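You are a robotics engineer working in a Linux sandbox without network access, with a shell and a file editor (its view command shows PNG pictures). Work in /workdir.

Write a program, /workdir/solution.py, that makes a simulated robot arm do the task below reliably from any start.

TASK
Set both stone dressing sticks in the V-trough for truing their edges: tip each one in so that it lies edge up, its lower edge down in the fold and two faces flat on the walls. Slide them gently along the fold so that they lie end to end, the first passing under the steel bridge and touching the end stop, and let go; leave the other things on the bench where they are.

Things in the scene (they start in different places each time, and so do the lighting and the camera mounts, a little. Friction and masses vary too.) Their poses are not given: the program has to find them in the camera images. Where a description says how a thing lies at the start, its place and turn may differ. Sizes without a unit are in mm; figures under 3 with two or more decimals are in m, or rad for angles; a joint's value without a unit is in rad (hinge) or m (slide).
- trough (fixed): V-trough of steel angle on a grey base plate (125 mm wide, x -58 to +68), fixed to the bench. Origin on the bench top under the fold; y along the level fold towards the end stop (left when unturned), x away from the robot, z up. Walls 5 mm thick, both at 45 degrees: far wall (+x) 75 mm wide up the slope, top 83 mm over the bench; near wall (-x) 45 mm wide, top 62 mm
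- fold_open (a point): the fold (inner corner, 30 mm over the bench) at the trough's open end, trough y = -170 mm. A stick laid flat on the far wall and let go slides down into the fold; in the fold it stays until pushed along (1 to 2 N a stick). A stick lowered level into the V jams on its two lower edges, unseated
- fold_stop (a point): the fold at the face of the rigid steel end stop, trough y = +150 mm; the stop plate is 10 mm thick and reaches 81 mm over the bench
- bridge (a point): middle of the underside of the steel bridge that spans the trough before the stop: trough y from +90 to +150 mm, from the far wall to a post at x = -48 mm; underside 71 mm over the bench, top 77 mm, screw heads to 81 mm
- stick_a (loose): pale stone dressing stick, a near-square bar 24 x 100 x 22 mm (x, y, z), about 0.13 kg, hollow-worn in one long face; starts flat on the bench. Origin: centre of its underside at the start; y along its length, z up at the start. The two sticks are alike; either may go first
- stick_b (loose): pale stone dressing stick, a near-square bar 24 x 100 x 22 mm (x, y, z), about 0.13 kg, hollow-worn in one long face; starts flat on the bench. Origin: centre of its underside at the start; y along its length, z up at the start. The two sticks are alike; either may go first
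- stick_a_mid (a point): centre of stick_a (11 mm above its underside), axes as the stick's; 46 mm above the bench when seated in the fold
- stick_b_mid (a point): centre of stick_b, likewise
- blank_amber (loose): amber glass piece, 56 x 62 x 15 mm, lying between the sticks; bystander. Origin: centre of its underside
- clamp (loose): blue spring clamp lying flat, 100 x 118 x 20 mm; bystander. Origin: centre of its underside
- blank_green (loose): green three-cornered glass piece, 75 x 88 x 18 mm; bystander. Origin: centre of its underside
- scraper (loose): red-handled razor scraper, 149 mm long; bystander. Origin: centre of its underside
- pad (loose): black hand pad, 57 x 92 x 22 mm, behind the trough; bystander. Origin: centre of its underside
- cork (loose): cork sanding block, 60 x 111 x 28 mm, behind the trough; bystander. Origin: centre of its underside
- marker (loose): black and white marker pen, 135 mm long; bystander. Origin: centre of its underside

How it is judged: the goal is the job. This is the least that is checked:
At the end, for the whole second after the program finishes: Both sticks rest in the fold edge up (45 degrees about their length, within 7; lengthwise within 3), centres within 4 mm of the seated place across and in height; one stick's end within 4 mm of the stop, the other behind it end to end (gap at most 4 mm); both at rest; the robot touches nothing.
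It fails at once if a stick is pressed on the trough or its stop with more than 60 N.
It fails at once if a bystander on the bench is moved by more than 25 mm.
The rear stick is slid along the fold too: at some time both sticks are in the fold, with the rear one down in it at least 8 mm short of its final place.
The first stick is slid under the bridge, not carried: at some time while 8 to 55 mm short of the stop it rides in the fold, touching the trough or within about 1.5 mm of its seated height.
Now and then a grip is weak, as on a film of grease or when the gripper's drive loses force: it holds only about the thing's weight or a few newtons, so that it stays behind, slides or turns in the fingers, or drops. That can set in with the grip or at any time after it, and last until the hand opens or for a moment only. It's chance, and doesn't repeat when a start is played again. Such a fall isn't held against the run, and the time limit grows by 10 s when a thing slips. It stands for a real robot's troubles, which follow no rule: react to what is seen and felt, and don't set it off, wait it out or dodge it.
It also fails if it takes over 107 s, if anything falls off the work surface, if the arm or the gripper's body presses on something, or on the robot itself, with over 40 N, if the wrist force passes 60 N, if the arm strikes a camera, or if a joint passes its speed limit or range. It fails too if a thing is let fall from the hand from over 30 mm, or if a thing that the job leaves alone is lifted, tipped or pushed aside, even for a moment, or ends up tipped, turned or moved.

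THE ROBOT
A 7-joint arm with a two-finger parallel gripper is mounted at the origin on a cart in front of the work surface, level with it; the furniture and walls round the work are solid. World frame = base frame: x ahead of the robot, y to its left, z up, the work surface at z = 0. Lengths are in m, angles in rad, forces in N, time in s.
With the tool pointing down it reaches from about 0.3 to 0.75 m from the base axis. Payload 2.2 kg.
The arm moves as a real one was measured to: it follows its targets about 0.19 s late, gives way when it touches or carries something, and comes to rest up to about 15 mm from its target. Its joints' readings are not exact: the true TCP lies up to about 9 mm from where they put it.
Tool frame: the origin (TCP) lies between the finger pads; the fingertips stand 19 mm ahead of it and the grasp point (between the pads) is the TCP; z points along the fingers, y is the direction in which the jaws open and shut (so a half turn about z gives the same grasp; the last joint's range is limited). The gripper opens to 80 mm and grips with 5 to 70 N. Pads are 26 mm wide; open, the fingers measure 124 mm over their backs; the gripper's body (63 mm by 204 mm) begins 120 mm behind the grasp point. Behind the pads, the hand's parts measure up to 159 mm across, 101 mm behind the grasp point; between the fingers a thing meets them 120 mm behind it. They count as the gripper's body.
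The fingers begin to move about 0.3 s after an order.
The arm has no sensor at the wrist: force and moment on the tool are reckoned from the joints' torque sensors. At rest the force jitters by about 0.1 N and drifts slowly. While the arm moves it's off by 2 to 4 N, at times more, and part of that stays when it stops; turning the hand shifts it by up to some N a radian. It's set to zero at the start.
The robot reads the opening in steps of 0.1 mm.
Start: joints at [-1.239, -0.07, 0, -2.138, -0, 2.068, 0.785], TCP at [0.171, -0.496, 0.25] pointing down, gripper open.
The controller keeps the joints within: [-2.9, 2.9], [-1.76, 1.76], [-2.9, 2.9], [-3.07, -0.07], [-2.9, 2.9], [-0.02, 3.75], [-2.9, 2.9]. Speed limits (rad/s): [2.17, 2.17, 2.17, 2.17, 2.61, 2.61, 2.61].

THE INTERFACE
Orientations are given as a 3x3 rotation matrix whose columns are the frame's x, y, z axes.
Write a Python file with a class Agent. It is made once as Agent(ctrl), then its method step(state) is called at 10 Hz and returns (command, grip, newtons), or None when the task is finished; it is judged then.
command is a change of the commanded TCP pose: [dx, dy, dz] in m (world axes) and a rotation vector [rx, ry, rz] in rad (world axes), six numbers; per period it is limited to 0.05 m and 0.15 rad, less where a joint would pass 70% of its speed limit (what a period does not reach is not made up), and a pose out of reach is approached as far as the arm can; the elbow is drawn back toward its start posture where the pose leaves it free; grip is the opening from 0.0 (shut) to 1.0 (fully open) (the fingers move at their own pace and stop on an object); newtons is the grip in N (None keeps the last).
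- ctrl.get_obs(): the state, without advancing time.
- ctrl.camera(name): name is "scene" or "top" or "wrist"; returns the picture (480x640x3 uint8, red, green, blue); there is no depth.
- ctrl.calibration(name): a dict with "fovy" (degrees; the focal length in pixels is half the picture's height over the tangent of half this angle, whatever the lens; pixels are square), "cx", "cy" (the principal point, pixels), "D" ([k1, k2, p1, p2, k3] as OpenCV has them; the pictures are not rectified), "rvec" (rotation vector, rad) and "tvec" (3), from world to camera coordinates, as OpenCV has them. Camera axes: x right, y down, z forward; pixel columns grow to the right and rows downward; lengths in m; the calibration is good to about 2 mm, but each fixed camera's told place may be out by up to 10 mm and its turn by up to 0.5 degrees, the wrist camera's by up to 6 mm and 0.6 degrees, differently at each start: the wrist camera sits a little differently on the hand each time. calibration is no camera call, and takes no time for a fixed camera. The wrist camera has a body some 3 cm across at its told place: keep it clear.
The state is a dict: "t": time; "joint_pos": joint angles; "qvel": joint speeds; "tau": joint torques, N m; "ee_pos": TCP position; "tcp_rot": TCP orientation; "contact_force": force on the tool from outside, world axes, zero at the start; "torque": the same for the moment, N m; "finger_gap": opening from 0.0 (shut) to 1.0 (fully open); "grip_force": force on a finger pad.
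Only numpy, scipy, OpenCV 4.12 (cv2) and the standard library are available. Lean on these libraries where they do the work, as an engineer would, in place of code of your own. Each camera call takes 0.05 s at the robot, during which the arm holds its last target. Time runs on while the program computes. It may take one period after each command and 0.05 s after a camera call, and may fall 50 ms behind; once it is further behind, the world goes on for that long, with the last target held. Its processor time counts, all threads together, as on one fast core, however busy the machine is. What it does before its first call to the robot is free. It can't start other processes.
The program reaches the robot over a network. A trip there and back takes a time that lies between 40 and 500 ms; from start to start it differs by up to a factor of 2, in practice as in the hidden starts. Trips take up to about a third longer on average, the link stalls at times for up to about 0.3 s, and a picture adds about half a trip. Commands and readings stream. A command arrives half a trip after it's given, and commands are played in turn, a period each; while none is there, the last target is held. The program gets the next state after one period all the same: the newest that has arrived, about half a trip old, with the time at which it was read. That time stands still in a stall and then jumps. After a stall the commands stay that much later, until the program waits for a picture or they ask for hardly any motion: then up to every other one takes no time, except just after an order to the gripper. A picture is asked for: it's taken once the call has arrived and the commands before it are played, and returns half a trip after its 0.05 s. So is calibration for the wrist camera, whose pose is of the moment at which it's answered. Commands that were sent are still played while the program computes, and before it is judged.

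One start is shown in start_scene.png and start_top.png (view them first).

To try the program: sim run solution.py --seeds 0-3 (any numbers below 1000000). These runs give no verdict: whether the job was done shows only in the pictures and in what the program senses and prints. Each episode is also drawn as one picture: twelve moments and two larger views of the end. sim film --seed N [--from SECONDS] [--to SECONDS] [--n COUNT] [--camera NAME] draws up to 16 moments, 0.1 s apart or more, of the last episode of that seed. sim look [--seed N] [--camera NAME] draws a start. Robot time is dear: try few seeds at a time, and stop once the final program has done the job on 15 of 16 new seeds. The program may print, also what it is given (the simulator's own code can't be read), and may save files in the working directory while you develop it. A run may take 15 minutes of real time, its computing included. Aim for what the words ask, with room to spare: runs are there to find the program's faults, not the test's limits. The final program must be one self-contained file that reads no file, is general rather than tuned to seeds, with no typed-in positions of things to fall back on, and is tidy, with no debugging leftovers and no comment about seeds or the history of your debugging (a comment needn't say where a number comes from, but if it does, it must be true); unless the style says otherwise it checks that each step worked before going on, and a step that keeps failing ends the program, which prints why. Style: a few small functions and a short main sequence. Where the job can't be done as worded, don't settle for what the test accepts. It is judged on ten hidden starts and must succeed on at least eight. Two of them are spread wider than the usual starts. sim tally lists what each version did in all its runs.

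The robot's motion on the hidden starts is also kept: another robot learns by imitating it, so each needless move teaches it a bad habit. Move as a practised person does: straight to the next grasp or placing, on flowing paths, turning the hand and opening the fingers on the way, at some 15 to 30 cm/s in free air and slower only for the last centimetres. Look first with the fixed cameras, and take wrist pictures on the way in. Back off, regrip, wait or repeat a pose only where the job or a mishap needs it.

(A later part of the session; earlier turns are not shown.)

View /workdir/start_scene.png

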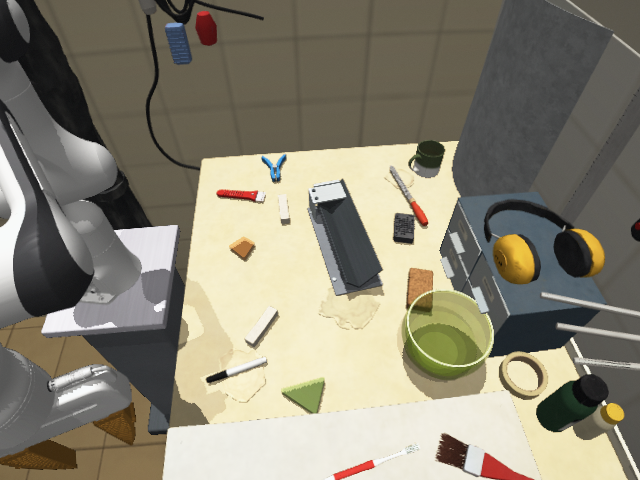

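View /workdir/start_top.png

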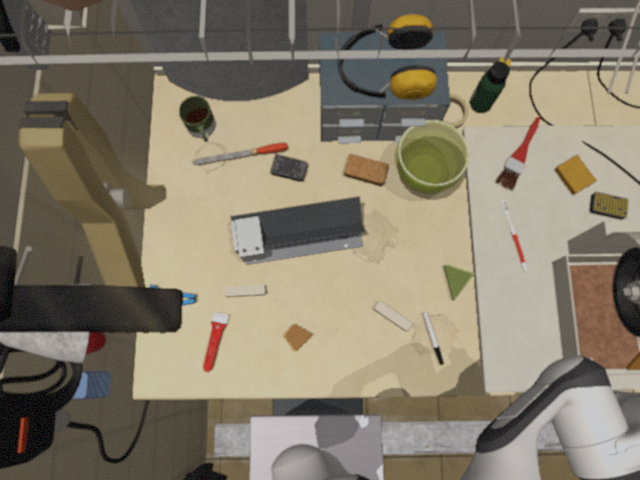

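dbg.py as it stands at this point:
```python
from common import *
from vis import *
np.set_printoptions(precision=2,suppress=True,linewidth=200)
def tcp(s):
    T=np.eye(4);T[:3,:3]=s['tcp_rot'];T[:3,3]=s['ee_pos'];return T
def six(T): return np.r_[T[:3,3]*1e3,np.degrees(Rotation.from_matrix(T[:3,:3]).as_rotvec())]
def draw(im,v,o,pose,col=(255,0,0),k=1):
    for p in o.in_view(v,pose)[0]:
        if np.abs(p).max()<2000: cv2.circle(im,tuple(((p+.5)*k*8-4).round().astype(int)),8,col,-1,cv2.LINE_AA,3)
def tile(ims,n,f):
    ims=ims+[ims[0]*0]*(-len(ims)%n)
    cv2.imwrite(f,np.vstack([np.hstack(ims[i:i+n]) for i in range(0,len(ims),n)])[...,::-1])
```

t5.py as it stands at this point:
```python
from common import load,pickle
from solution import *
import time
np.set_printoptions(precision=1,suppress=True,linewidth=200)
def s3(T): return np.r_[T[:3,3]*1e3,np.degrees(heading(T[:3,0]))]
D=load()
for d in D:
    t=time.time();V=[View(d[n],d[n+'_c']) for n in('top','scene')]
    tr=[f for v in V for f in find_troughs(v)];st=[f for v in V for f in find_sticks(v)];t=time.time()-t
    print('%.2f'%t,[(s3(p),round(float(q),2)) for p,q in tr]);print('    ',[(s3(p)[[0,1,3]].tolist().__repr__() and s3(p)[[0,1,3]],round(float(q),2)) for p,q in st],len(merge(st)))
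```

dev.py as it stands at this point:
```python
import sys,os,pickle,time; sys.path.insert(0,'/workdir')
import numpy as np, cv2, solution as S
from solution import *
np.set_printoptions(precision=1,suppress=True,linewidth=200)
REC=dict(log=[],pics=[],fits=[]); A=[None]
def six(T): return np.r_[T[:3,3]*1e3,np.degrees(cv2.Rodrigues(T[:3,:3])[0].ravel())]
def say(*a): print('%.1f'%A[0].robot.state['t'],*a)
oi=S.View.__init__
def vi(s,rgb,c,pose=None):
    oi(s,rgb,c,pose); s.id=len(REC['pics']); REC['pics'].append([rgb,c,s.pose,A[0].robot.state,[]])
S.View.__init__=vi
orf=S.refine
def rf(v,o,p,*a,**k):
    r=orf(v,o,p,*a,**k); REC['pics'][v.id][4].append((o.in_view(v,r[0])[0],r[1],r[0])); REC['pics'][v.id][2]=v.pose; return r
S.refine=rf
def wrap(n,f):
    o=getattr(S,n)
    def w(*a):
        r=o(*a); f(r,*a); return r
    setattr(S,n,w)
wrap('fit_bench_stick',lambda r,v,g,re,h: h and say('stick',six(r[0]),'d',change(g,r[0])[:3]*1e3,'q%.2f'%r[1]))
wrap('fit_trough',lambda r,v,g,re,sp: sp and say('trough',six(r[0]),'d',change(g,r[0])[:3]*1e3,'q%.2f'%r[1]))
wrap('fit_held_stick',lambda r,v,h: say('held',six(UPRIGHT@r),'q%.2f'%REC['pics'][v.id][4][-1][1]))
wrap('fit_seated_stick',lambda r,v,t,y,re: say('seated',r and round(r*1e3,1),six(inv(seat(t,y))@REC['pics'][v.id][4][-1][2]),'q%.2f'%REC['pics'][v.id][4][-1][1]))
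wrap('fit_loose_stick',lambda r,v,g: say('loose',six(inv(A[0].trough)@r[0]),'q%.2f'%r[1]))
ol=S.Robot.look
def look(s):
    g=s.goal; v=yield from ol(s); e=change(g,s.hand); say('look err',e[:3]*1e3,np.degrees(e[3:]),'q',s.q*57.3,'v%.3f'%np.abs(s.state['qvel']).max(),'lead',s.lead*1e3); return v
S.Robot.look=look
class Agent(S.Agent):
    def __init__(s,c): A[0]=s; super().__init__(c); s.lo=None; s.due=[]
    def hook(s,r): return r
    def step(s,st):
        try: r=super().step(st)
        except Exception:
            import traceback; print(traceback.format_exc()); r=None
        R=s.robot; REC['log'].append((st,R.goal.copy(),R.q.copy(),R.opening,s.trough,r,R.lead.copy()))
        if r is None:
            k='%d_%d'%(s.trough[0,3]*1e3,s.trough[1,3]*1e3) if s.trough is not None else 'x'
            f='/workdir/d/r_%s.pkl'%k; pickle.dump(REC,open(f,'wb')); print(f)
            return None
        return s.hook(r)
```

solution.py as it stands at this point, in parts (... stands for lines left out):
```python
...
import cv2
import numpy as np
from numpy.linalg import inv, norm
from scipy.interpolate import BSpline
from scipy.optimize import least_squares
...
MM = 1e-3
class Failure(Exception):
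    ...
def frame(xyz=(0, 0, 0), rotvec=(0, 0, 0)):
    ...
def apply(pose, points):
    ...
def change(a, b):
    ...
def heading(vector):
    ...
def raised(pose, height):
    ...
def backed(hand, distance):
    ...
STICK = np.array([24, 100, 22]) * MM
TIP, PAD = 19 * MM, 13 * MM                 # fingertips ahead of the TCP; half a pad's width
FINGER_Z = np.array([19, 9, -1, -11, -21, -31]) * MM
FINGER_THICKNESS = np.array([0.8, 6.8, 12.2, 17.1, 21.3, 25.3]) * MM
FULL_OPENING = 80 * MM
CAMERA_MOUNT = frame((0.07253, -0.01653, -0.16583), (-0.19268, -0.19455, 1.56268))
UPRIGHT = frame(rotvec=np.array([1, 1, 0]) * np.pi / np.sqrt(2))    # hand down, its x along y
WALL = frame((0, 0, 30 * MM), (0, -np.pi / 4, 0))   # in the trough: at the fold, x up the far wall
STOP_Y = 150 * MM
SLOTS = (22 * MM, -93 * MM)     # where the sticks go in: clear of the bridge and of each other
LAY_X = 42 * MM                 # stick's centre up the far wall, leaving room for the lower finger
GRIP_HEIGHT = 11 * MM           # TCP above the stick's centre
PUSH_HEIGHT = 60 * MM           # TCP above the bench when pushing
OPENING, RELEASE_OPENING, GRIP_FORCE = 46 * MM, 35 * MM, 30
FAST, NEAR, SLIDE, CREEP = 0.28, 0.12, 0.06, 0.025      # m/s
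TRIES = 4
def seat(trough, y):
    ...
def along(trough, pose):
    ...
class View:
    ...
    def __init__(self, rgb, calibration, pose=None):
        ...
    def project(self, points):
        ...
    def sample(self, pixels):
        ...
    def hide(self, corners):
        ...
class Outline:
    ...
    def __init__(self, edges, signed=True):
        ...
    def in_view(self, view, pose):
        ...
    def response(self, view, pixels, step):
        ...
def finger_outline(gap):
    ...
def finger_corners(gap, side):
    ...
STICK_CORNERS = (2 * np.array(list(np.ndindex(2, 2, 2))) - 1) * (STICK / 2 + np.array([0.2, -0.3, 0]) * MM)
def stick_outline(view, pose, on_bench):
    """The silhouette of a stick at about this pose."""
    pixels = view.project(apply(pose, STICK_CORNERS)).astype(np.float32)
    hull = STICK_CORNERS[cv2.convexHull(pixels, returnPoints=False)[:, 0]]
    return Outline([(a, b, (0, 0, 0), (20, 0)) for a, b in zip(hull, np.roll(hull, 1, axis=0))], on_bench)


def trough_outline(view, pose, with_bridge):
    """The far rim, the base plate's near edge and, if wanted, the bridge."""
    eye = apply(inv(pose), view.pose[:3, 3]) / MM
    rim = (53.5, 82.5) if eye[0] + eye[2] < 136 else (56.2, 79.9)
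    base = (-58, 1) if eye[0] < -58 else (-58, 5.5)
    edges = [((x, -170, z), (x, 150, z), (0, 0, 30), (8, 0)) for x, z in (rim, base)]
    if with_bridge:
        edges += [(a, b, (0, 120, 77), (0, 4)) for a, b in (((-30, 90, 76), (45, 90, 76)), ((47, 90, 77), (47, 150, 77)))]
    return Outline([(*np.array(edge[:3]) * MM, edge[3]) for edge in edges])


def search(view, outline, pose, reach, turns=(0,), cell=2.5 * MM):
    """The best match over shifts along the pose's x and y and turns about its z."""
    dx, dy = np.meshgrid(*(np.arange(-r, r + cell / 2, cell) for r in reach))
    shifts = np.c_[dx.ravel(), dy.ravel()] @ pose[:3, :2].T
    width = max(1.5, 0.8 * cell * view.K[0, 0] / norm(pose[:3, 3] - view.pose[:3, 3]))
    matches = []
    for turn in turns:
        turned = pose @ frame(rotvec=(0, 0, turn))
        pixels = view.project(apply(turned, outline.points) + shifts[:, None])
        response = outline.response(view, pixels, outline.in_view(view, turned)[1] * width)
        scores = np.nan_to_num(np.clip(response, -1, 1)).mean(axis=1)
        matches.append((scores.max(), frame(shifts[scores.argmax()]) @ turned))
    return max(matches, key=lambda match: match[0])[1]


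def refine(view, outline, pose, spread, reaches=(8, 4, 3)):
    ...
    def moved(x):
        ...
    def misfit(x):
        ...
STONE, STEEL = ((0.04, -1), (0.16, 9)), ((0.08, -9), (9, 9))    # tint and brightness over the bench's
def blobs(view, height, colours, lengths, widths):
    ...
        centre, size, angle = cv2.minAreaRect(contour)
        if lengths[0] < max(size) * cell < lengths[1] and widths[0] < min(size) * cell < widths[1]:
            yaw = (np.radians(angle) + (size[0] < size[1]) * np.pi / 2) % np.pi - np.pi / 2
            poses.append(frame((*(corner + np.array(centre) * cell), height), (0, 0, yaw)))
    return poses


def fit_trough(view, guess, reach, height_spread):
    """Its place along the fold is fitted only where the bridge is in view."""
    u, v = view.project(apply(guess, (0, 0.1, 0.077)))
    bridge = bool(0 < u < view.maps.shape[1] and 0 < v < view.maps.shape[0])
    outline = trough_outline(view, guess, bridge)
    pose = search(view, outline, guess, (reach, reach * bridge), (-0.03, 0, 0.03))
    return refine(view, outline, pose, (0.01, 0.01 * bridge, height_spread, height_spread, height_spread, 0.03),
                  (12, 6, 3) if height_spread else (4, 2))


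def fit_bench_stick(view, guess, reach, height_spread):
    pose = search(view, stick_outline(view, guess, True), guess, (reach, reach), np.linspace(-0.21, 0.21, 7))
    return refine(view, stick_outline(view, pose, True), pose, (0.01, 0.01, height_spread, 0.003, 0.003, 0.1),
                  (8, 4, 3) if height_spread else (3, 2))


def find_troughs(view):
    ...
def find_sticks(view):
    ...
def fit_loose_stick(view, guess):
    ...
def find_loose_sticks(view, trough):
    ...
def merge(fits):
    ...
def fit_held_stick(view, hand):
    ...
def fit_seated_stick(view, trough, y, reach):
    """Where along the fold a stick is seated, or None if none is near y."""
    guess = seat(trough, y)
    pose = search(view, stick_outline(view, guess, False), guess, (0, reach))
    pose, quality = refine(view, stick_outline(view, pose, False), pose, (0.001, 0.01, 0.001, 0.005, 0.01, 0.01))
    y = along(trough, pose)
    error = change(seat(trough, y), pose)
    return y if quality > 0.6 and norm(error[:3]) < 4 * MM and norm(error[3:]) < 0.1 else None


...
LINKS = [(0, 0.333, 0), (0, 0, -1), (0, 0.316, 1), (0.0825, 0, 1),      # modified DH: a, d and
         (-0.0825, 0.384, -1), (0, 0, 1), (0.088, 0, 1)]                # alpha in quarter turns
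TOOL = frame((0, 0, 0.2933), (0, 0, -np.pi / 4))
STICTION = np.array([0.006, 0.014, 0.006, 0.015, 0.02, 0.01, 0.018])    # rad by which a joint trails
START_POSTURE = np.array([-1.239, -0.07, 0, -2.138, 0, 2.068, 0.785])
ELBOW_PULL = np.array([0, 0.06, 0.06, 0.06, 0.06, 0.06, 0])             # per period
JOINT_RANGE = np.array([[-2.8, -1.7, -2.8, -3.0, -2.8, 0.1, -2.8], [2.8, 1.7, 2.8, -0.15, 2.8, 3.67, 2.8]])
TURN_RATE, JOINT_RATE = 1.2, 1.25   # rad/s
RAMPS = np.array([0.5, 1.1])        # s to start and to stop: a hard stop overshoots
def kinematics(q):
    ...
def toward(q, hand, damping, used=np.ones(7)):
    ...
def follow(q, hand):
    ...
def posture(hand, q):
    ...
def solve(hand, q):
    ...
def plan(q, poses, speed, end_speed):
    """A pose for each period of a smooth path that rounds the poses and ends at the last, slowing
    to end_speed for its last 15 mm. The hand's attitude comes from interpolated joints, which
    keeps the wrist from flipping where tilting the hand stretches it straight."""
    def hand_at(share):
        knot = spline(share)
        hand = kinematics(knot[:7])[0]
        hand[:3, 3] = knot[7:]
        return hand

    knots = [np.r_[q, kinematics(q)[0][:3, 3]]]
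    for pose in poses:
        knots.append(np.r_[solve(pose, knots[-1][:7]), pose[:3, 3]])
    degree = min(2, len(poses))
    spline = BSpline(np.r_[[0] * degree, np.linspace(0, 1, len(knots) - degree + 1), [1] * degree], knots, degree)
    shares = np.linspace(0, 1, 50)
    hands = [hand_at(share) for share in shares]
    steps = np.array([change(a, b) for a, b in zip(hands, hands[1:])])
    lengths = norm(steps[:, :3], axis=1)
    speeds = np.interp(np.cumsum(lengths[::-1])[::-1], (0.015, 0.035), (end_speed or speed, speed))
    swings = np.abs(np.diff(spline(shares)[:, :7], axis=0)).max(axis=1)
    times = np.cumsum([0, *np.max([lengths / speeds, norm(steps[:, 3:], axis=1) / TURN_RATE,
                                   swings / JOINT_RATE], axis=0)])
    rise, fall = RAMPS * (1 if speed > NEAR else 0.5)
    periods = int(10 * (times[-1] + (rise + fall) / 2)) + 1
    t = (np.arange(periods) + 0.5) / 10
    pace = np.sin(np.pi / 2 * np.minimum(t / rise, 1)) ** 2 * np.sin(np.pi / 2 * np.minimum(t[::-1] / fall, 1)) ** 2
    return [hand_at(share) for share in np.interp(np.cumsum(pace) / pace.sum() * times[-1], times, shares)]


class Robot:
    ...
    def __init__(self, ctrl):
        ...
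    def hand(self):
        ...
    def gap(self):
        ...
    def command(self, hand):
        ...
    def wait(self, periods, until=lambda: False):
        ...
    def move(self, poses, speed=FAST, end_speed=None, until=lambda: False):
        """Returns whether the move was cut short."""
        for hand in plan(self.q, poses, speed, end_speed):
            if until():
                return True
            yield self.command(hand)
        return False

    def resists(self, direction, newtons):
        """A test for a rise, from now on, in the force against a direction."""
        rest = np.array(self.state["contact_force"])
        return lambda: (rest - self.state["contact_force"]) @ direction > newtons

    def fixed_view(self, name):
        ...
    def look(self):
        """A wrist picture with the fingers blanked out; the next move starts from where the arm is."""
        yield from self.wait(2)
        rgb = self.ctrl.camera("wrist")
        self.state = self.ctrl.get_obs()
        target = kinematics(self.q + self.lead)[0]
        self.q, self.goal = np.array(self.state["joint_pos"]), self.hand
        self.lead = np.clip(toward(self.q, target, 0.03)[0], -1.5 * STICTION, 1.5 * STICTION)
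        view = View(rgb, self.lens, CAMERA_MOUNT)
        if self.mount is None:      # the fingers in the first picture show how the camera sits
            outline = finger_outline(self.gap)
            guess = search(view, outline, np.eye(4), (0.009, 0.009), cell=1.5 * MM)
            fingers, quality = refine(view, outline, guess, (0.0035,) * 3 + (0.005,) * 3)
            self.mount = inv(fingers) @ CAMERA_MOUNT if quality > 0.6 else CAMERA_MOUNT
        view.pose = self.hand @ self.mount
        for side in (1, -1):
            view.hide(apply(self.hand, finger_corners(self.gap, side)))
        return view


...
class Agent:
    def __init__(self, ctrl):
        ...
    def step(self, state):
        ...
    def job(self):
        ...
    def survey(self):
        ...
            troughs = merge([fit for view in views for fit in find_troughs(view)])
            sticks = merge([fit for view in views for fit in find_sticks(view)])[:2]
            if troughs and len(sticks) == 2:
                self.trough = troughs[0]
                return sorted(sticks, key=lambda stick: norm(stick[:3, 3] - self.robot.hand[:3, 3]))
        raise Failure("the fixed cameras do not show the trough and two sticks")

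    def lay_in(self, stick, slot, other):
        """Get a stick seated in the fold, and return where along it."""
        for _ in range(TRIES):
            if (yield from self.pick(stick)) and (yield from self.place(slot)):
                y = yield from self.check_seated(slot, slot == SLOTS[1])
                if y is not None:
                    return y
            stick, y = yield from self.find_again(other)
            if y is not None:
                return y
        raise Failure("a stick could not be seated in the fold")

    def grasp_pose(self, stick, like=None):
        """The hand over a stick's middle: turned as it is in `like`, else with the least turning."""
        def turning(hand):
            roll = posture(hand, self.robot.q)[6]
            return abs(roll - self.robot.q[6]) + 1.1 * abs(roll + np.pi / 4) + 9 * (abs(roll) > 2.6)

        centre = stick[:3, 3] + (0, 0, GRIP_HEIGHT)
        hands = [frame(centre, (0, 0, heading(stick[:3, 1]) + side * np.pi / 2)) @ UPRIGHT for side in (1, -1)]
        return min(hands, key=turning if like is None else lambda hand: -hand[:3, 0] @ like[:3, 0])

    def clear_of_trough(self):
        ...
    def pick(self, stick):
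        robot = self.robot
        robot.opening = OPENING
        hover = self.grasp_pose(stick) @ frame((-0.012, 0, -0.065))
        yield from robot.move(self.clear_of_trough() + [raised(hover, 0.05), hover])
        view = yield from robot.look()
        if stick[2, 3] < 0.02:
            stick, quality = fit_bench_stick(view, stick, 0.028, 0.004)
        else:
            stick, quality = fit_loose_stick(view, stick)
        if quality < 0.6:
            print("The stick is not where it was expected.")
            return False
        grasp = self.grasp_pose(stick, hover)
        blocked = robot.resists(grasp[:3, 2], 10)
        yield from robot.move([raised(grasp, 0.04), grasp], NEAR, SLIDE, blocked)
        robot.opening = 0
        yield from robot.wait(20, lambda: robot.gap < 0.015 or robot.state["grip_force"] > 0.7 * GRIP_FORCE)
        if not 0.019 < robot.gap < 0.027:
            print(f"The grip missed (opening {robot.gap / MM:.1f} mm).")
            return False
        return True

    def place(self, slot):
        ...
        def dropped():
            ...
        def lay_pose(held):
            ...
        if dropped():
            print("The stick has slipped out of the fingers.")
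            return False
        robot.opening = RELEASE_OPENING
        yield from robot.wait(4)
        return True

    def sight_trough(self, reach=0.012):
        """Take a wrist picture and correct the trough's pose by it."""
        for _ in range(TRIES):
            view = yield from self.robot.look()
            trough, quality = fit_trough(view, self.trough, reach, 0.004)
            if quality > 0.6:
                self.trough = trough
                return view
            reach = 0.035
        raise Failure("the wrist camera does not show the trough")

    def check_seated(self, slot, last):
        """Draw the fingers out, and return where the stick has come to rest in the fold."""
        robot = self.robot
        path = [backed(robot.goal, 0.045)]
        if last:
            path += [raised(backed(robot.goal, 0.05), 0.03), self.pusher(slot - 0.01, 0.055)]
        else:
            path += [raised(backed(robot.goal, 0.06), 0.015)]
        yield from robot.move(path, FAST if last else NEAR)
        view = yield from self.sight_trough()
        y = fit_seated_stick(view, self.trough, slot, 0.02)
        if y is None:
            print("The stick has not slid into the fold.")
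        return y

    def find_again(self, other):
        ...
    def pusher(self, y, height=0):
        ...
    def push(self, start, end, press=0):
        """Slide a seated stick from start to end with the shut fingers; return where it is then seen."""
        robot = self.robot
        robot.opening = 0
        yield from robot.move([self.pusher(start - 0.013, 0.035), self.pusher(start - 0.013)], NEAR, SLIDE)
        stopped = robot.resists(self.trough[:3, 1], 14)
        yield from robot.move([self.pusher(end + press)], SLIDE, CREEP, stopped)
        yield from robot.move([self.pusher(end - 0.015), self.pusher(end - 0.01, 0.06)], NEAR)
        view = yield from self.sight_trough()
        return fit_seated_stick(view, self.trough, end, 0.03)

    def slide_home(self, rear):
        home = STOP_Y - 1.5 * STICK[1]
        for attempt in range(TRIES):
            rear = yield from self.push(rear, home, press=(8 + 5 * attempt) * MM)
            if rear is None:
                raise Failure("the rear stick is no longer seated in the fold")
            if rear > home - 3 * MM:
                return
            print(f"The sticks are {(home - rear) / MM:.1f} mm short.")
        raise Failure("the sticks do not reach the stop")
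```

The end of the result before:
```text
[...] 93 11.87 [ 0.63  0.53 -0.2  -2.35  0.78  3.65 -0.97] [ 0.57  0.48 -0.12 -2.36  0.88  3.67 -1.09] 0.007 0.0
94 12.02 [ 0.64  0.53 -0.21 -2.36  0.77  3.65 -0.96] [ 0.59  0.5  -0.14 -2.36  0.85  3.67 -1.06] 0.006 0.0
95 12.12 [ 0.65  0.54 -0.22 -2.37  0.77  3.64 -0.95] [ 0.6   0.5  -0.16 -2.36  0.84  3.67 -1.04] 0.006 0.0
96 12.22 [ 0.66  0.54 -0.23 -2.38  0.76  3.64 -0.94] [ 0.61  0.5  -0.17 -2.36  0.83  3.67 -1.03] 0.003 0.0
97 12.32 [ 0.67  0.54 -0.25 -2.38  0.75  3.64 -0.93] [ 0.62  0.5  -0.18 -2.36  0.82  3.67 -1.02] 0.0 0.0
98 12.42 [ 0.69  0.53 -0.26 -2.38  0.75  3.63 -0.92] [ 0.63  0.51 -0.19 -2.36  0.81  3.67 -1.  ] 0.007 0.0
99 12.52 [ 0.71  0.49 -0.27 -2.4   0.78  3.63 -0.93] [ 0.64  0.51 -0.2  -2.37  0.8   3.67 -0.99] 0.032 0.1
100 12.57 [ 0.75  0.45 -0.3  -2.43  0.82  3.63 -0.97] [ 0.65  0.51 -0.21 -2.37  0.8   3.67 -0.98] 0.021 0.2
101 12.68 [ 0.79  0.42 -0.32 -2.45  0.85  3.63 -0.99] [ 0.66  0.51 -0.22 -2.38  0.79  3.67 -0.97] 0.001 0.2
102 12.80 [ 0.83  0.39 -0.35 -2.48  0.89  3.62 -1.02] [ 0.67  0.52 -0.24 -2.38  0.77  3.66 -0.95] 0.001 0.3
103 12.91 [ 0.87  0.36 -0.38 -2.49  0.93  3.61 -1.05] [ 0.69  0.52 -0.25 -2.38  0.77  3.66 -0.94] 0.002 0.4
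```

```bash
cd /workdir; cat > t10.py <<'E'
from dbg import *
import solution as S,iksim
np.set_printoptions(precision=3)
X=[];Y=[];SG=[]
for f in glob.glob('d/r_*.pkl')+glob.glob('d/e_*.pkl'):
    R=pickle.load(open(f,'rb'));L=R['log'] if isinstance(R,dict) else R[0]
    t=np.array([l[0]['t'] for l in L]);Q=np.array([l[0]['joint_pos'] for l in L]);V=np.array([l[0]['qvel'] for l in L])
    gaps=t[1:][np.diff(t)>.4]
    for i in range(len(L)):
        if np.any((t[i]-gaps>-.05)&(t[i]-gaps<.9)) or np.sum(np.abs(V[i])>.03)<5: continue
        U,s,Vt=np.linalg.svd(fk(Q[i],.2933)[2]);n=Vt[-1];X.append(n*(iksim.Q0-Q[i]));Y.append(n@V[i]/10);SG.append(abs(n[4]))
X,Y,SG=map(np.array,(X,Y,SG));print(len(Y))
for m in(SG<9,SG<.15,(SG>.15)&(SG<.4),SG>.4):
    r=least_squares(lambda w:X[m]@w-Y[m],np.zeros(7),loss='soft_l1',f_scale=.003);print(m.sum(),r.x,np.abs(r.fun).mean(),np.abs(Y[m]).mean(),np.sqrt(np.diag(np.linalg.inv(X[m].T@X[m])))*r.fun.std())
E
python3 t10.py
```

```text
574
574 [-0.001  0.067  0.064  0.139  0.046  0.104  0.002] 0.006033881545077349 0.01350171539626208 [0.001 0.06  0.007 0.199 0.015 0.018 0.002]
177 [-0.     0.059  0.069  0.827  0.081  0.084 -0.   ] 0.004442552166204958 0.009392359959261697 [0.001 1.088 0.009 0.998 0.05  0.069 0.011]
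285 [-0.001  0.107  0.059  0.094  0.063  0.068  0.003] 0.004363910096418148 0.013378625377847626 [0.001 0.09  0.007 0.226 0.014 0.022 0.004]
112 [-0.001  0.396  0.003 -0.335  0.01   0.113  0.001] 0.011138086608202499 0.0203091847498084 [0.007 0.209 0.041 0.717 0.062 0.067 0.006]
```

```bash
cd /workdir; export OMP_NUM_THREADS=1; cat > ed.py <<'E'
s=open('/workdir/solution.py').read()
def rep(a,b):
    global s
    assert s.count(a)==1,a
    s=s.replace(a,b)
def between(a,b,new):
    global s
    i=s.index(a);j=s.index(b,i) if b else len(s);s=s[:i]+new+s[j:]
def save(): open('/workdir/solution.py','w').write(s)
E
python3 - <<'E'
from ed import *
rep("-1.5 * STICTION, 1.5 * STICTION)","-0.03, 0.03)")
between("    swings = np.abs","    rise, fall",'''    joints = spline(shares)[:, :7]
    swings = np.abs(np.diff(joints, axis=0))
    wrist_rate = np.interp(np.abs(joints[1:, 5] - np.pi), (0.12, 0.35), (0.65, JOINT_RATE))
    times = np.cumsum([0, *np.max([lengths / speeds, norm(steps[:, 3:], axis=1) / TURN_RATE,
                                   swings.max(axis=1) / JOINT_RATE, swings[:, 5] / wrist_rate], axis=0)])
''')
between("def trough_outline","def search",'''def trough_edges(view, pose):
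    """Edges along the trough (far rim, base plate) and across it (open end, bridge if in view)."""
    def edge(a, b, inner=(0, 0, 30), weights=(8, 0)):
        return (*np.array([a, b, inner]) * MM, weights)

    eye = apply(inv(pose), view.pose[:3, 3]) / MM
    rim = (53.5, 82.5) if eye[0] + eye[2] < 136 else (55.6, 80.2)
    base = (-58, 1) if eye[0] < -58 else (-57.5, 5.5)
    lengthwise = [edge((x, -170, z), (x, 150, z)) for x, z in (rim, base)]
    across = [edge((-57, -170, 5), (-42, -170, 5)), edge((5, -170, 35), (52, -170, 82), (28, 0, 58))]
    if view.project(apply(pose, (0, 0.1, 0.077)))[1] > 0:
        across += [edge(a, (47, y, 77), (0, 120, 77), (0, 4)) for a, y in (((-30, 90, 76), 90), ((47, 90, 77), 150))]
    return lengthwise, across


''')
rep("""        scores = np.nan_to_num(np.clip(response, -1, 1)).mean(axis=1)
""","""        scores = np.nan_to_num(np.clip(response, -1, 1)).mean(axis=1) - norm(shifts, axis=1)
""")
between("def fit_trough","def fit_bench_stick",'''def fit_trough(view, guess, reach, height_spread):
    lengthwise, across = trough_edges(view, guess)
    pose = search(view, Outline(lengthwise), guess, (reach, 0), (-0.03, 0, 0.03))
    pose = search(view, Outline(across), pose, (0, reach))
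    return refine(view, Outline(lengthwise + across), pose, (0.01, 0.004, *[height_spread] * 3, 0.03),
                  (12, 6, 3) if height_spread else (6, 3, 2))


''')
rep("    return y if quality > 0.6 and norm(error[:3]) < 4 * MM and norm(error[3:]) < 0.1 else None","    return y if quality > 0.6 and norm(error[:3]) < 4.5 * MM else None")
rep("reach=0.012","reach=0.018")
between("        for hand in plan(self.q","    def resists",'''        pace = np.zeros(7)
        for hand in plan(self.q, poses, speed, end_speed):
            if until():
                for share in (0.6, 0.25):
                    yield self.command(kinematics(self.q + share * pace)[0])
                return True
            before = self.q
            yield self.command(hand)
            pace = self.q - before
        return False

''')
between("    def lay_in","    def grasp_pose",'''    def lay_in(self, stick, slot, other):
        """Get a stick seated in the fold, and return where along it."""
        for _ in range(TRIES):
            if (yield from self.pick(stick)):
                if (yield from self.place(slot)):
                    y = yield from self.check_seated(slot)
                    if y is not None:
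                        return y
                elif stick[2, 3] < 0.02 and norm((self.robot.hand - stick)[:2, 3]) < 0.05:
                    continue        # it stayed behind or fell straight back
            stick, y = yield from self.find_again(other)
            if y is not None:
                return y
        raise Failure("a stick could not be seated in the fold")

''')
rep("TRIES = 4","TRIES = 5")
between("        robot.opening = 0\n        yield from robot.wait(20","    def place",'''        return (yield from self.grip())

    def grip(self):
        """Shut the fingers on the stick, afresh if they do not build up their force."""
        robot = self.robot
        for _ in range(3):
            robot.opening = 0
            yield from robot.wait(25, lambda: robot.gap < 0.026)
            yield from robot.wait(5, lambda: robot.state["grip_force"] > 0.8 * GRIP_FORCE)
            if not 0.019 < robot.gap < 0.026:
                break
            if robot.state["grip_force"] > 0.8 * GRIP_FORCE:
                return True
            print("The grip is weak; gripping again.")
            robot.opening = RELEASE_OPENING
            yield from robot.wait(15, lambda: robot.gap > 0.028)
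        print(f"The grip failed at an opening of {robot.gap / MM:.1f} mm.")
        return False

''')
rep("def check_seated(self, slot, last):","def check_seated(self, slot):")
rep("        if last:\n","        last = slot == SLOTS[1]\n        if last:\n")
rep("[self.pusher(end - 0.015), self.pusher(end - 0.01, 0.06)]","[self.pusher(end - 0.012), self.pusher(end - 0.014, 0.02), self.pusher(end - 0.01, 0.06)]")
rep("press=(8 + 5 * attempt)","press=(9 + 4 * attempt)")
save()
s=open('dev.py').read()
s=s.replace("    g=s.goal; v=yield","    g=s.goal; tg=kinematics(s.q+s.lead)[0]; l0=s.lead.copy(); v=yield").replace("'lead',s.lead*1e3)","'lead',(l0*1e3).round(),(s.lead*1e3).round())").replace(",'q',s.q*57.3","")
s=s.replace("class Agent(S.Agent):","""ow=S.Agent.grip
def gr(s):
    r=yield from ow(s); e=change(s.robot.goal,s.robot.hand); say('grip err',e[:3]*1e3,np.degrees(e[3:]),s.robot.gap*1e3); return r
S.Agent.grip=gr
class Agent(S.Agent):""").replace("        if r is None:","""        if s.lo is not None and s.lo<.026<R.gap and R.opening==RELEASE_OPENING and R.hand[2,2]>-.9: say('release',apply(inv(s.trough@WALL),R.hand[:3,3])*1e3,six(inv(s.trough@WALL@UPRIGHT)@R.hand)[3:],'F',st['contact_force']-REC['log'][-18][0]['contact_force'])
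        s.lo=R.gap
        if r is None:""")
open('dev.py','w').write(s)
E
python3 t5.py | sed 's/array//g' | sed -n '1~2p'; sim run dev.py --seeds 3-6
```

```text
0.14 [(([638.1, -52.6,   0. ,  -9.5]), 1.0), (([650. , -68.8,   0. ,  -9.6]), 0.88)]
0.14 [(([678.6, -25. ,   0. , -11.2]), 1.0), (([672.4, -17. ,   0. , -11.3]), 0.88)]
0.13 [(([620.9,  -6.8,   0. ,  -1.4]), 1.0), (([607.6,  -2.5,   0. ,  -1. ]), 1.0)]
0.15 [(([606.8,  85.1,   0. , -10.1]), 1.0), (([607. ,  82.4,   0. ,  -8.5]), 0.88)]
0.15 [(([631.5, -29.2,   0. ,  -4.4]), 0.99), (([632.2, -35.4,   0. ,  -4.5]), 0.88)]
0.13 [(([647.2,  23.4,   0. , -10.3]), 0.99), (([651.6,  20.1,   0. ,  -8.9]), 0.88)]
0.12 [(([676.8,   8.6,   0. ,  -2.3]), 1.0), (([679.3,  15.3,   0. ,  -2.4]), 0.88)]
0.14 [(([613.7, 133.1,   0. ,  -6.3]), 1.0), (([609. , 131.8,   0. ,  -6.1]), 0.96)]
0.13 [(([611.8,  45.7,   0. ,   6.5]), 1.0), (([619.9,  40.4,   0. ,   6.7]), 0.9)]
0.13 [(([596.4,  28.4,   0. ,  -0.6]), 1.0), (([581.9,  30. ,   0. ,   0.1]), 0.88)]
0.15 [(([595.8,   8.6,   0. ,  -7.7]), 1.0), (([602.9,  14.2,   0. ,  -7.7]), 0.88)]
0.14 [(([619.7, -34.3,   0. , -11.1]), 0.99), (([624. , -45. ,   0. , -10.3]), 0.95)]
seed 3: ran (35.54 s, 0.24 s of it while the program computed)
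  peaks (forces smoothed over 0.04 s; joint_speed as a share of its limit): {'wrist_N': 8.64, 'joint_speed': 0.6}
  printed:
    5.3 look err [-0.6  0.  -0.9] [-0.   0.1  0.5] v0.022 lead [  6.  14.  -6.  12. -18.  10. -18.] [  0.  12.  -0.  13. -13.   9. -10.]
    5.3 stick [ 464.4 -124.4   13.3    0.    -0.    -1.7] d [4.6 0.  2.3] q1.00
    7.6 grip err [-1.9 -1.  -1.7] [0.2 0.3 0.1] 22.817391304347826
    10.7 look err [ -7.4  -3.6 -14.8] [-0.3  2.1  0.4] v0.142 lead [  6.  14.  -6.  -4. -20.  10.  18.] [  1.   4.   7.  -5. -18.  30.  22.]
    10.7 trough [614.1  90.1   2.7  -0.5   0.   -9.2] d [7.2 6.3 2.7] q0.85
    10.7 held [-0.3  3.1 -8.5  0.6  0.1  0.1] q1.00
    13.1 release [38.4 19.6 23.3] [-0.  -0.4 -0.5] F [-0.3  3.6 10.2]
    14.4 look err [ 1.  -3.7 -1.1] [ 0.3 -0.3 -0.7] v0.035 lead [  6. -11.  -6.  -5.  20. -10. -18.] [ 20.  -8. -14.  -2.  27. -18. -30.]
    14.4 trough [613.9  93.2   3.7  -0.4  -0.   -9.2] d [-0.2  3.2  1. ] q0.84
    14.4 seated 12.8 [-1.2 -9.2 -0.2  0.1  0.1 -0.2] q0.73
    17.5 look err [ 2.3 -1.3  0.3] [ 0.  -0.8  0.2] v0.060 lead [ -6.  13.   6.  12. -14.  10. -12.] [  2.  14.   1.  19. -13.  -8.  -1.]
    17.5 stick [472.6 141.6  14.6  -0.1   0.   60.7] d [7.7 3.4 3.6] q1.00
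    19.7 grip err [ 2.8 -0.7  1.6] [ 0.1 -0.4 -0.2] 22.706086956521737
    22.9 look err [-0.8 -0.1 -2.2] [-0.1  0.7  0.4] v0.067 lead [  6.  14.  -6.  14. -20.  10.  18.] [ -4.  15.   8.  12. -14.  24.  21.]
    22.9 trough [613.9  99.5   4.4  -0.4  -0.   -9.1] d [0.1 6.3 0.7] q0.71
    22.9 held [ -0.2   5.6 -13.9  -0.3   0.1   0.2] q1.00
    25.2 release [ 40.1 -98.   26.3] [ 2.8  0.3 -0.3] F [-0.8  1.3  0.3]
    28.1 look err [ 3.8 -3.7 -1. ] [-0.6 -1.   0.2] v0.060 lead [ -6.  11.   6.  15. -20. -10.  18.] [  4.   2.  -4.  20.  -9. -30.  17.]
    28.1 trough [613.7  82.4   0.4  -0.5  -0.1  -9.4] d [ -0.3 -17.2  -4. ] q0.84
    28.1 seated -94.6 [ 2.6 -1.6  2.  -0.1  0.1  0.2] q0.89
    34.0 look err [ 8.6 -2.2  9.9] [-0.2 -1.8  0.2] v0.007 lead [ -6. -14.   6.  15. -20. -10.  18.] [  6.  -2.  -4.  12. -11. -26.  18.]
    34.0 trough [612.2  82.1  -0.4  -0.6  -0.1  -9.4] d [-1.4 -0.3 -0.8] q1.00
    34.0 seated 1.4 [ 0.6  1.4 -0.5  0.  -0.   0. ] q0.68
    Both sticks are seated end to end at the stop.
    /workdir/d/r_612_82.pkl
seed 4: ran (42.69 s, 0.31 s of it while the program computed)
  peaks (forces smoothed over 0.04 s; joint_speed as a share of its limit): {'wrist_N': 36.51, 'joint_speed': 0.62}
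  printed:
    5.9 look err [-0.  -1.2 -0. ] [ 0.  -0.1  0.1] v0.020 lead [  6.  14.  -6.  14. -16.  10.  15.] [ 3. 12. -0. 14. -9.  9. 15.]
    5.9 stick [504.2 -79.   12.4  -0.   -0.   56.1] d [15.3 -6.5  1.4] q1.00
    8.3 grip err [ 0.6 -1.7  0.5] [ 0.  -0.1 -0.1] 22.817391304347826
    12.3 look err [-4.4  0.8 -8.9] [ 0.5  1.2 -0. ] v0.026 lead [  6.  14.  -6.  11. -20.   7.  18.] [ 8.  9. -4. 12.  1. 15. -7.]
    12.3 trough [670.6  18.   -0.4  -0.3   0.   -8.1] d [21.2 -4.  -0.4] q0.73
    12.3 held [  0.2  -3.6 -11.9   0.7   0.1   0.1] q0.98
    14.9 release [38.7 24.6 28. ] [ 0.4 -0.4 -0. ] F [-6.9 -3.  10.4]
    16.4 look err [-2.1 -4.4 -5.4] [ 0.3  0.2 -0.6] v0.001 lead [  6. -14.  -6. -15.  20. -10. -18.] [ 27. -18. -20. -10.  22. -18. -23.]
    16.4 trough [666.4  19.6   1.   -1.1   0.   -8.4] d [-4.1  1.6  1.4] q0.87
    16.4 seated 13.3 [-0.5 -8.7 -0.1  0.1 -0.1 -0.4] q0.74
    19.5 look err [-1.4 -2.4 -3.2] [-0.5  0.5 -0.6] v0.027 lead [ -6.  14.   6.   1.  20.  10. -18.] [  2.   5.  -0.  -2.  24.  15. -29.]
    19.5 stick [441.3  96.1  11.2   0.   -0.   57.3] d [16.3 -5.4  0.2] q1.00
    21.9 grip err [1.1 0.4 1.3] [ 0.  -0.1 -0.4] 22.817391304347826
    25.4 look err [-2.2  1.8 -5. ] [-0.1  0.9  0.3] v0.001 lead [ -6.  14.   6.  15. -20.  10.  18.] [-14.  11.  12.  14. -14.  24.  15.]
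    25.4 trough [664.1   2.2   4.6  -1.2   0.   -8.7] d [ -2.3 -17.4   3.6] q0.74
    25.4 held [ -0.4   3.3 -11.1  -0.    0.1   0.2] q0.96
    27.9 release [ 38.2 -94.7  23.6] [ 0.8  0.1 -0. ] F [-1.2 -0.4  2.7]
    30.8 look err [-1.9 -1.  -4.5] [-0.2 -0.2  0.5] v0.008 lead [ -6.  14.   6.  15. -20. -10. -11.] [  3.  15.  -3.  30. -11. -28.   1.]
    30.8 trough [662.6   9.2  -2.7  -1.2  -0.   -8.7] d [-1.5  7.  -7.4] q0.85
    30.8 seated -114.4 [  1.1 -21.4   1.6  -0.    0.1   0.2] q0.88
    35.9 look err [10.   0.4 10.4] [-1.6 -1.6  0.8] v0.001 lead [  6. -14.   6.  15. -20. -10.  18.] [ -3.  -7.   4.   5.  14. -23.   1.]
    35.9 trough [664.7   8.4  -1.8  -1.2  -0.   -8.8] d [ 2.1 -0.8  1. ] q1.00
    35.9 seated -26.8 [  1.1 -26.8   1.7  -0.1   0.    0.2] q0.91
    The sticks are 26.8 mm short.
    41.1 look err [ 9.3  0.9 10.3] [-0.1 -1.7  0.1] v0.001 lead [  6. -14.  -1.  15.  16. -10.  -4.] [ -2.  -5.   5.   8.  12. -24.  -3.]
    41.1 trough [664.    7.9  -2.   -1.2  -0.   -8.8] d [-0.7 -0.4 -0.2] q1.00
    41.1 seated 1.3 [-0.1  1.3  0.2  0.1 -0.   0.1] q0.70
    Both sticks are seated end to end at the stop.
    /workdir/d/r_663_7.pkl
seed 5: ran (35.66 s, 0.34 s of it while the program computed)
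  peaks (forces smoothed over 0.04 s; joint_speed as a share of its limit): {'wrist_N': 10.49, 'joint_speed': 0.64}
  printed:
    5.0 look err [-0.1 -0.9 -0.6] [-0.1 -0.   0.3] v0.057 lead [  6.  14.  -6.  14. -13.  10. -18.] [  0.  11.   1.  14.  -2.   8. -12.]
    5.0 stick [504.9 -94.1  11.6  -0.   -0.1 -13.1] d [ 6.2 -5.8  0.6] q1.00
    7.2 grip err [ 0.5 -1.8  0.7] [ 0.2 -0.1  0. ] 22.817391304347826
    10.4 look err [-2.7  1.5 -5.4] [0.2 1.  0.4] v0.069 lead [  6.  14.  -6.  15. -20.   9.  18.] [ 2. 11.  3. 14. -2. 23.  5.]
    10.4 trough [645.4 -30.5   2.7  -0.9  -0.   -3.5] d [14.2  1.4  2.7] q0.89
    10.4 held [  0.3   3.3 -17.4 -11.1   0.1  -0. ] q0.83
    12.9 release [38.6 14.3 30.8] [ 0.5 10.9  0.2] F [-0.7 -0.8 -0.2]
    14.3 look err [-1.1  1.5 -3.7] [0.1 0.  0.4] v0.005 lead [ -6. -14.   6. -13. -20. -10.  18.] [-10. -24.  10. -12.  -9. -17.  19.]
    14.3 trough [641.3 -28.8   1.2  -1.2  -0.1  -4.1] d [-4.2  1.8 -1.5] q0.88
    14.3 seated 20.7 [-1.3 -1.3 -0.9 -0.   0.7  1.2] q0.65
    17.4 look err [5.8 0.3 1.7] [ 0.3 -0.9 -0.7] v0.050 lead [  6.   8.  -6.  12.   9.  10. -18.] [ -5.  -6.   7.   6.  15.  -4. -24.]
    17.4 stick [510.2  67.4  12.1   0.   -0.   75.2] d [12.7  0.1  1.1] q1.00
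    19.6 grip err [-7.2 -0.7 -1.1] [ 0.   0.5 -0.7] 22.817391304347826
    22.8 look err [-4.1  4.  -4.5] [-0.5  1.8  1.1] v0.066 lead [  6.  13.  -6.  15. -20.  10.  18.] [-19.  24.  16.  16. -16.  30.  22.]
    22.8 trough [642.1 -53.7   4.3  -1.4  -0.1  -4. ] d [  0.8 -24.9   3.1] q0.88
    22.8 held [ -0.1  -2.3 -10.6  -0.8   0.    0.1] q0.96
    25.2 release [ 43.  -87.6  24.8] [0.6 1.  0.3] F [ 1.  -1.3 -0.8]
    28.0 look err [3.7 0.1 5. ] [-0.4 -1.   1.2] v0.045 lead [  6.   9.  -6.  15.  20.  -9. -18.] [ -3.  10.   3.  21.  16. -19.   3.]
    28.0 trough [641.9 -41.6  -3.   -1.4  -0.2  -4.5] d [-0.2 12.1 -7.3] q0.85
    28.0 seated -110.5 [ -1.  -17.5   3.6  -0.    0.    0.1] q0.66
    34.2 look err [ 8.4 -1.7 13.7] [-0.7 -1.5  0.7] v0.002 lead [  6. -14.  -6.  15.  20. -10. -18.] [ -8.   1.   8.   7.  24. -15. -10.]
    34.2 trough [639.  -41.9  -3.   -1.3  -0.2  -4.2] d [-2.9 -0.3  0. ] q1.00
    34.2 seated 1.3 [-2.8  1.3  1.6  0.  -0.  -0.1] q0.92
    Both sticks are seated end to end at the stop.
    /workdir/d/r_638_-41.pkl
seed 6: ran (54.0 s, 0.4 s of it while the program computed)
  peaks (forces smoothed over 0.04 s; joint_speed as a share of its limit): {'wrist_N': 10.93, 'joint_speed': 0.42}
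  printed:
    4.8 look err [-10.7   5.5  -9. ] [1.  1.4 0.1] v0.027 lead [  6.  14.  -6. -15. -20.  10.  18.] [ -1.   5.   4.  -2. -19.  18.  23.]
    4.8 stick [ 379.9 -222.1   11.6   -0.     0.1   67.6] d [ 2.2 -5.6  0.6] q1.00
    7.2 grip err [ 0.4 -1.8  1. ] [-0.  -0.1  0.1] 22.817391304347826
    10.9 look err [-3.5  2.  -5.9] [ 0.8  0.9 -0.2] v0.010 lead [  6.  14.  -6.  15. -20.  10.  18.] [ 11.  12.  -7.  18.   2.  22. -11.]
    10.9 trough [687.6  10.5   2.1  -0.4  -0.   -1.5] d [ 9.8 -2.1  2.1] q0.73
    10.9 held [ -0.2  -1.5 -11.8   0.4   0.1   0.1] q0.84
    13.4 release [38.1 24.3 26.5] [ 0.7 -0.  -0. ] F [-3.8 -2.   3.1]
    14.9 look err [-1.2 -3.9 -5. ] [ 0.3  0.1 -0.4] v0.001 lead [  6. -14.  -6. -15.  20. -10. -17.] [ 27. -23. -18. -13.  26. -21. -22.]
    14.9 trough [684.5  11.4   2.3  -1.1  -0.1  -1.8] d [-3.   0.9  0.3] q0.86
    14.9 seated 15.0 [-1.4 -7.  -0.4  0.1  0.4 -0.3] q0.68
    18.1 look err [ 1.5 -0.5 -2.4] [ 0.3 -0.6  0.1] v0.001 lead [ -6.  14.   6.  14. -20.  10.  18.] [  9.  13.  -7.  23. -17. -11.  21.]
    18.1 stick [567.8 219.3  12.3   0.   -0.1   9.9] d [ 8.1 -7.6  1.3] q1.00
    20.4 grip err [-0.6 -1.7  0.1] [-0.2 -0.1  0.5] 22.92869565217391
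    23.7 look err [-4.5 -2.5 -7.7] [ 0.3  1.2 -0.5] v0.032 lead [ -6.  14.   6.  14.  20.  10. -18.] [ 12.  10. -10.  15.   9.  24. -11.]
    23.7 trough [682.8  17.8   3.1  -1.1  -0.1  -1.9] d [-1.8  6.4  0.7] q0.76
    23.7 held [-0.4  5.1 -9.9  0.3 -0.   0.1] q0.98
    26.3 release [  36.2 -100.6   22. ] [ 1.  -0.4  0.8] F [-2.  -0.7  3.9]
    29.2 look err [-2.1  0.4 -5.1] [-0.  -0.1 -0.3] v0.004 lead [  2.  14.  -6.  15.  20. -10. -18.] [ -6.  16.   9.  30.  11. -28. -19.]
    29.2 trough [681.    4.1  -1.5  -1.1  -0.1  -1.7] d [ -1.8 -13.7  -4.6] q0.83
    29.2 seated None [-1.9  7.2  2.4 -0.   0.1 -0.1] q0.57
    The stick has not slid into the fold.
    31.3 look err [ 6.8 -6.  10.7] [-0.5 -1.7 -0.6] v0.007 lead [ -3. -14.  -6.  15.  20. -10. -18.] [ -5.  -4.   9.  10.  13. -26. -19.]
    31.3 loose [ -6.6 -87.1 102.4  -2.7  -0.7  -0.2] q0.97
    31.3 seated -91.6 [-3.8 -4.5  2.4 -0.1  0.  -0.2] q0.88
    38.0 look err [ 9.9 -2.8 11.2] [-0.3 -1.8 -0.1] v0.001 lead [  6. -14.  -6.  15.  17. -10.  -8.] [ -3.  -7.   7.   5.  13. -24.  -5.]
    38.0 trough [682.5   3.6  -1.2  -1.1  -0.1  -2.1] d [ 1.5 -0.5  0.3] q1.00
    38.0 seated -3.8 [-2.7 -3.8  1.7 -0.  -0.  -0.2] q0.66
    The sticks are 3.8 mm short.
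    42.7 look err [10.1 -0.2 11.1] [-0.1 -1.8 -0.3] v0.001 lead [  6. -14.  -4.  15.  20. -10.  -5.] [ -4.  -7.   7.   5.  13. -24.  -7.]
    42.7 trough [682.5   3.1  -1.2  -1.1  -0.1  -2.1] d [-0.  -0.5 -0. ] q1.00
    42.7 seated -3.5 [-2.6 -3.5  1.8 -0.  -0.  -0.1] q0.70
    The sticks are 3.5 mm short.
    47.4 look err [10.2  0.2 11.3] [-0.1 -1.8 -0.2] v0.001 lead [  6. -14.  -3.  15.  19. -10.  -4.] [ -4.  -7.   7.   4.  13. -23.  -6.]
    47.4 trough [682.2   2.6  -1.2  -1.2  -0.1  -2.1] d [-0.3 -0.5  0. ] q1.00
    47.4 seated -3.0 [-2.7 -3.   1.7 -0.  -0.  -0.1] q0.68
    The sticks are 3.0 mm short.
    52.5 look err [10.2  0.5 10.9] [-0.1 -1.8 -0.2] v0.001 lead [  6. -14.  -2.  15.  19. -10.  -3.] [ -3.  -7.   7.   4.  13. -24.  -5.]
    52.5 trough [682.1   2.1  -1.2  -1.2  -0.1  -2.1] d [-0.1 -0.5 -0. ] q1.00
    52.5 seated -2.4 [-2.6 -2.4  1.8 -0.  -0.  -0.1] q0.68
    Both sticks are seated end to end at the stop.
    /workdir/d/r_682_2.pkl
seed 3 drawn, picture: /workdir/pics/film_22_3.png
seed 4 drawn, picture: /workdir/pics/film_22_4.png
seed 5 drawn, picture: /workdir/pics/film_22_5.png
seed 6 drawn, picture: /workdir/pics/film_22_6.png
4 run
```

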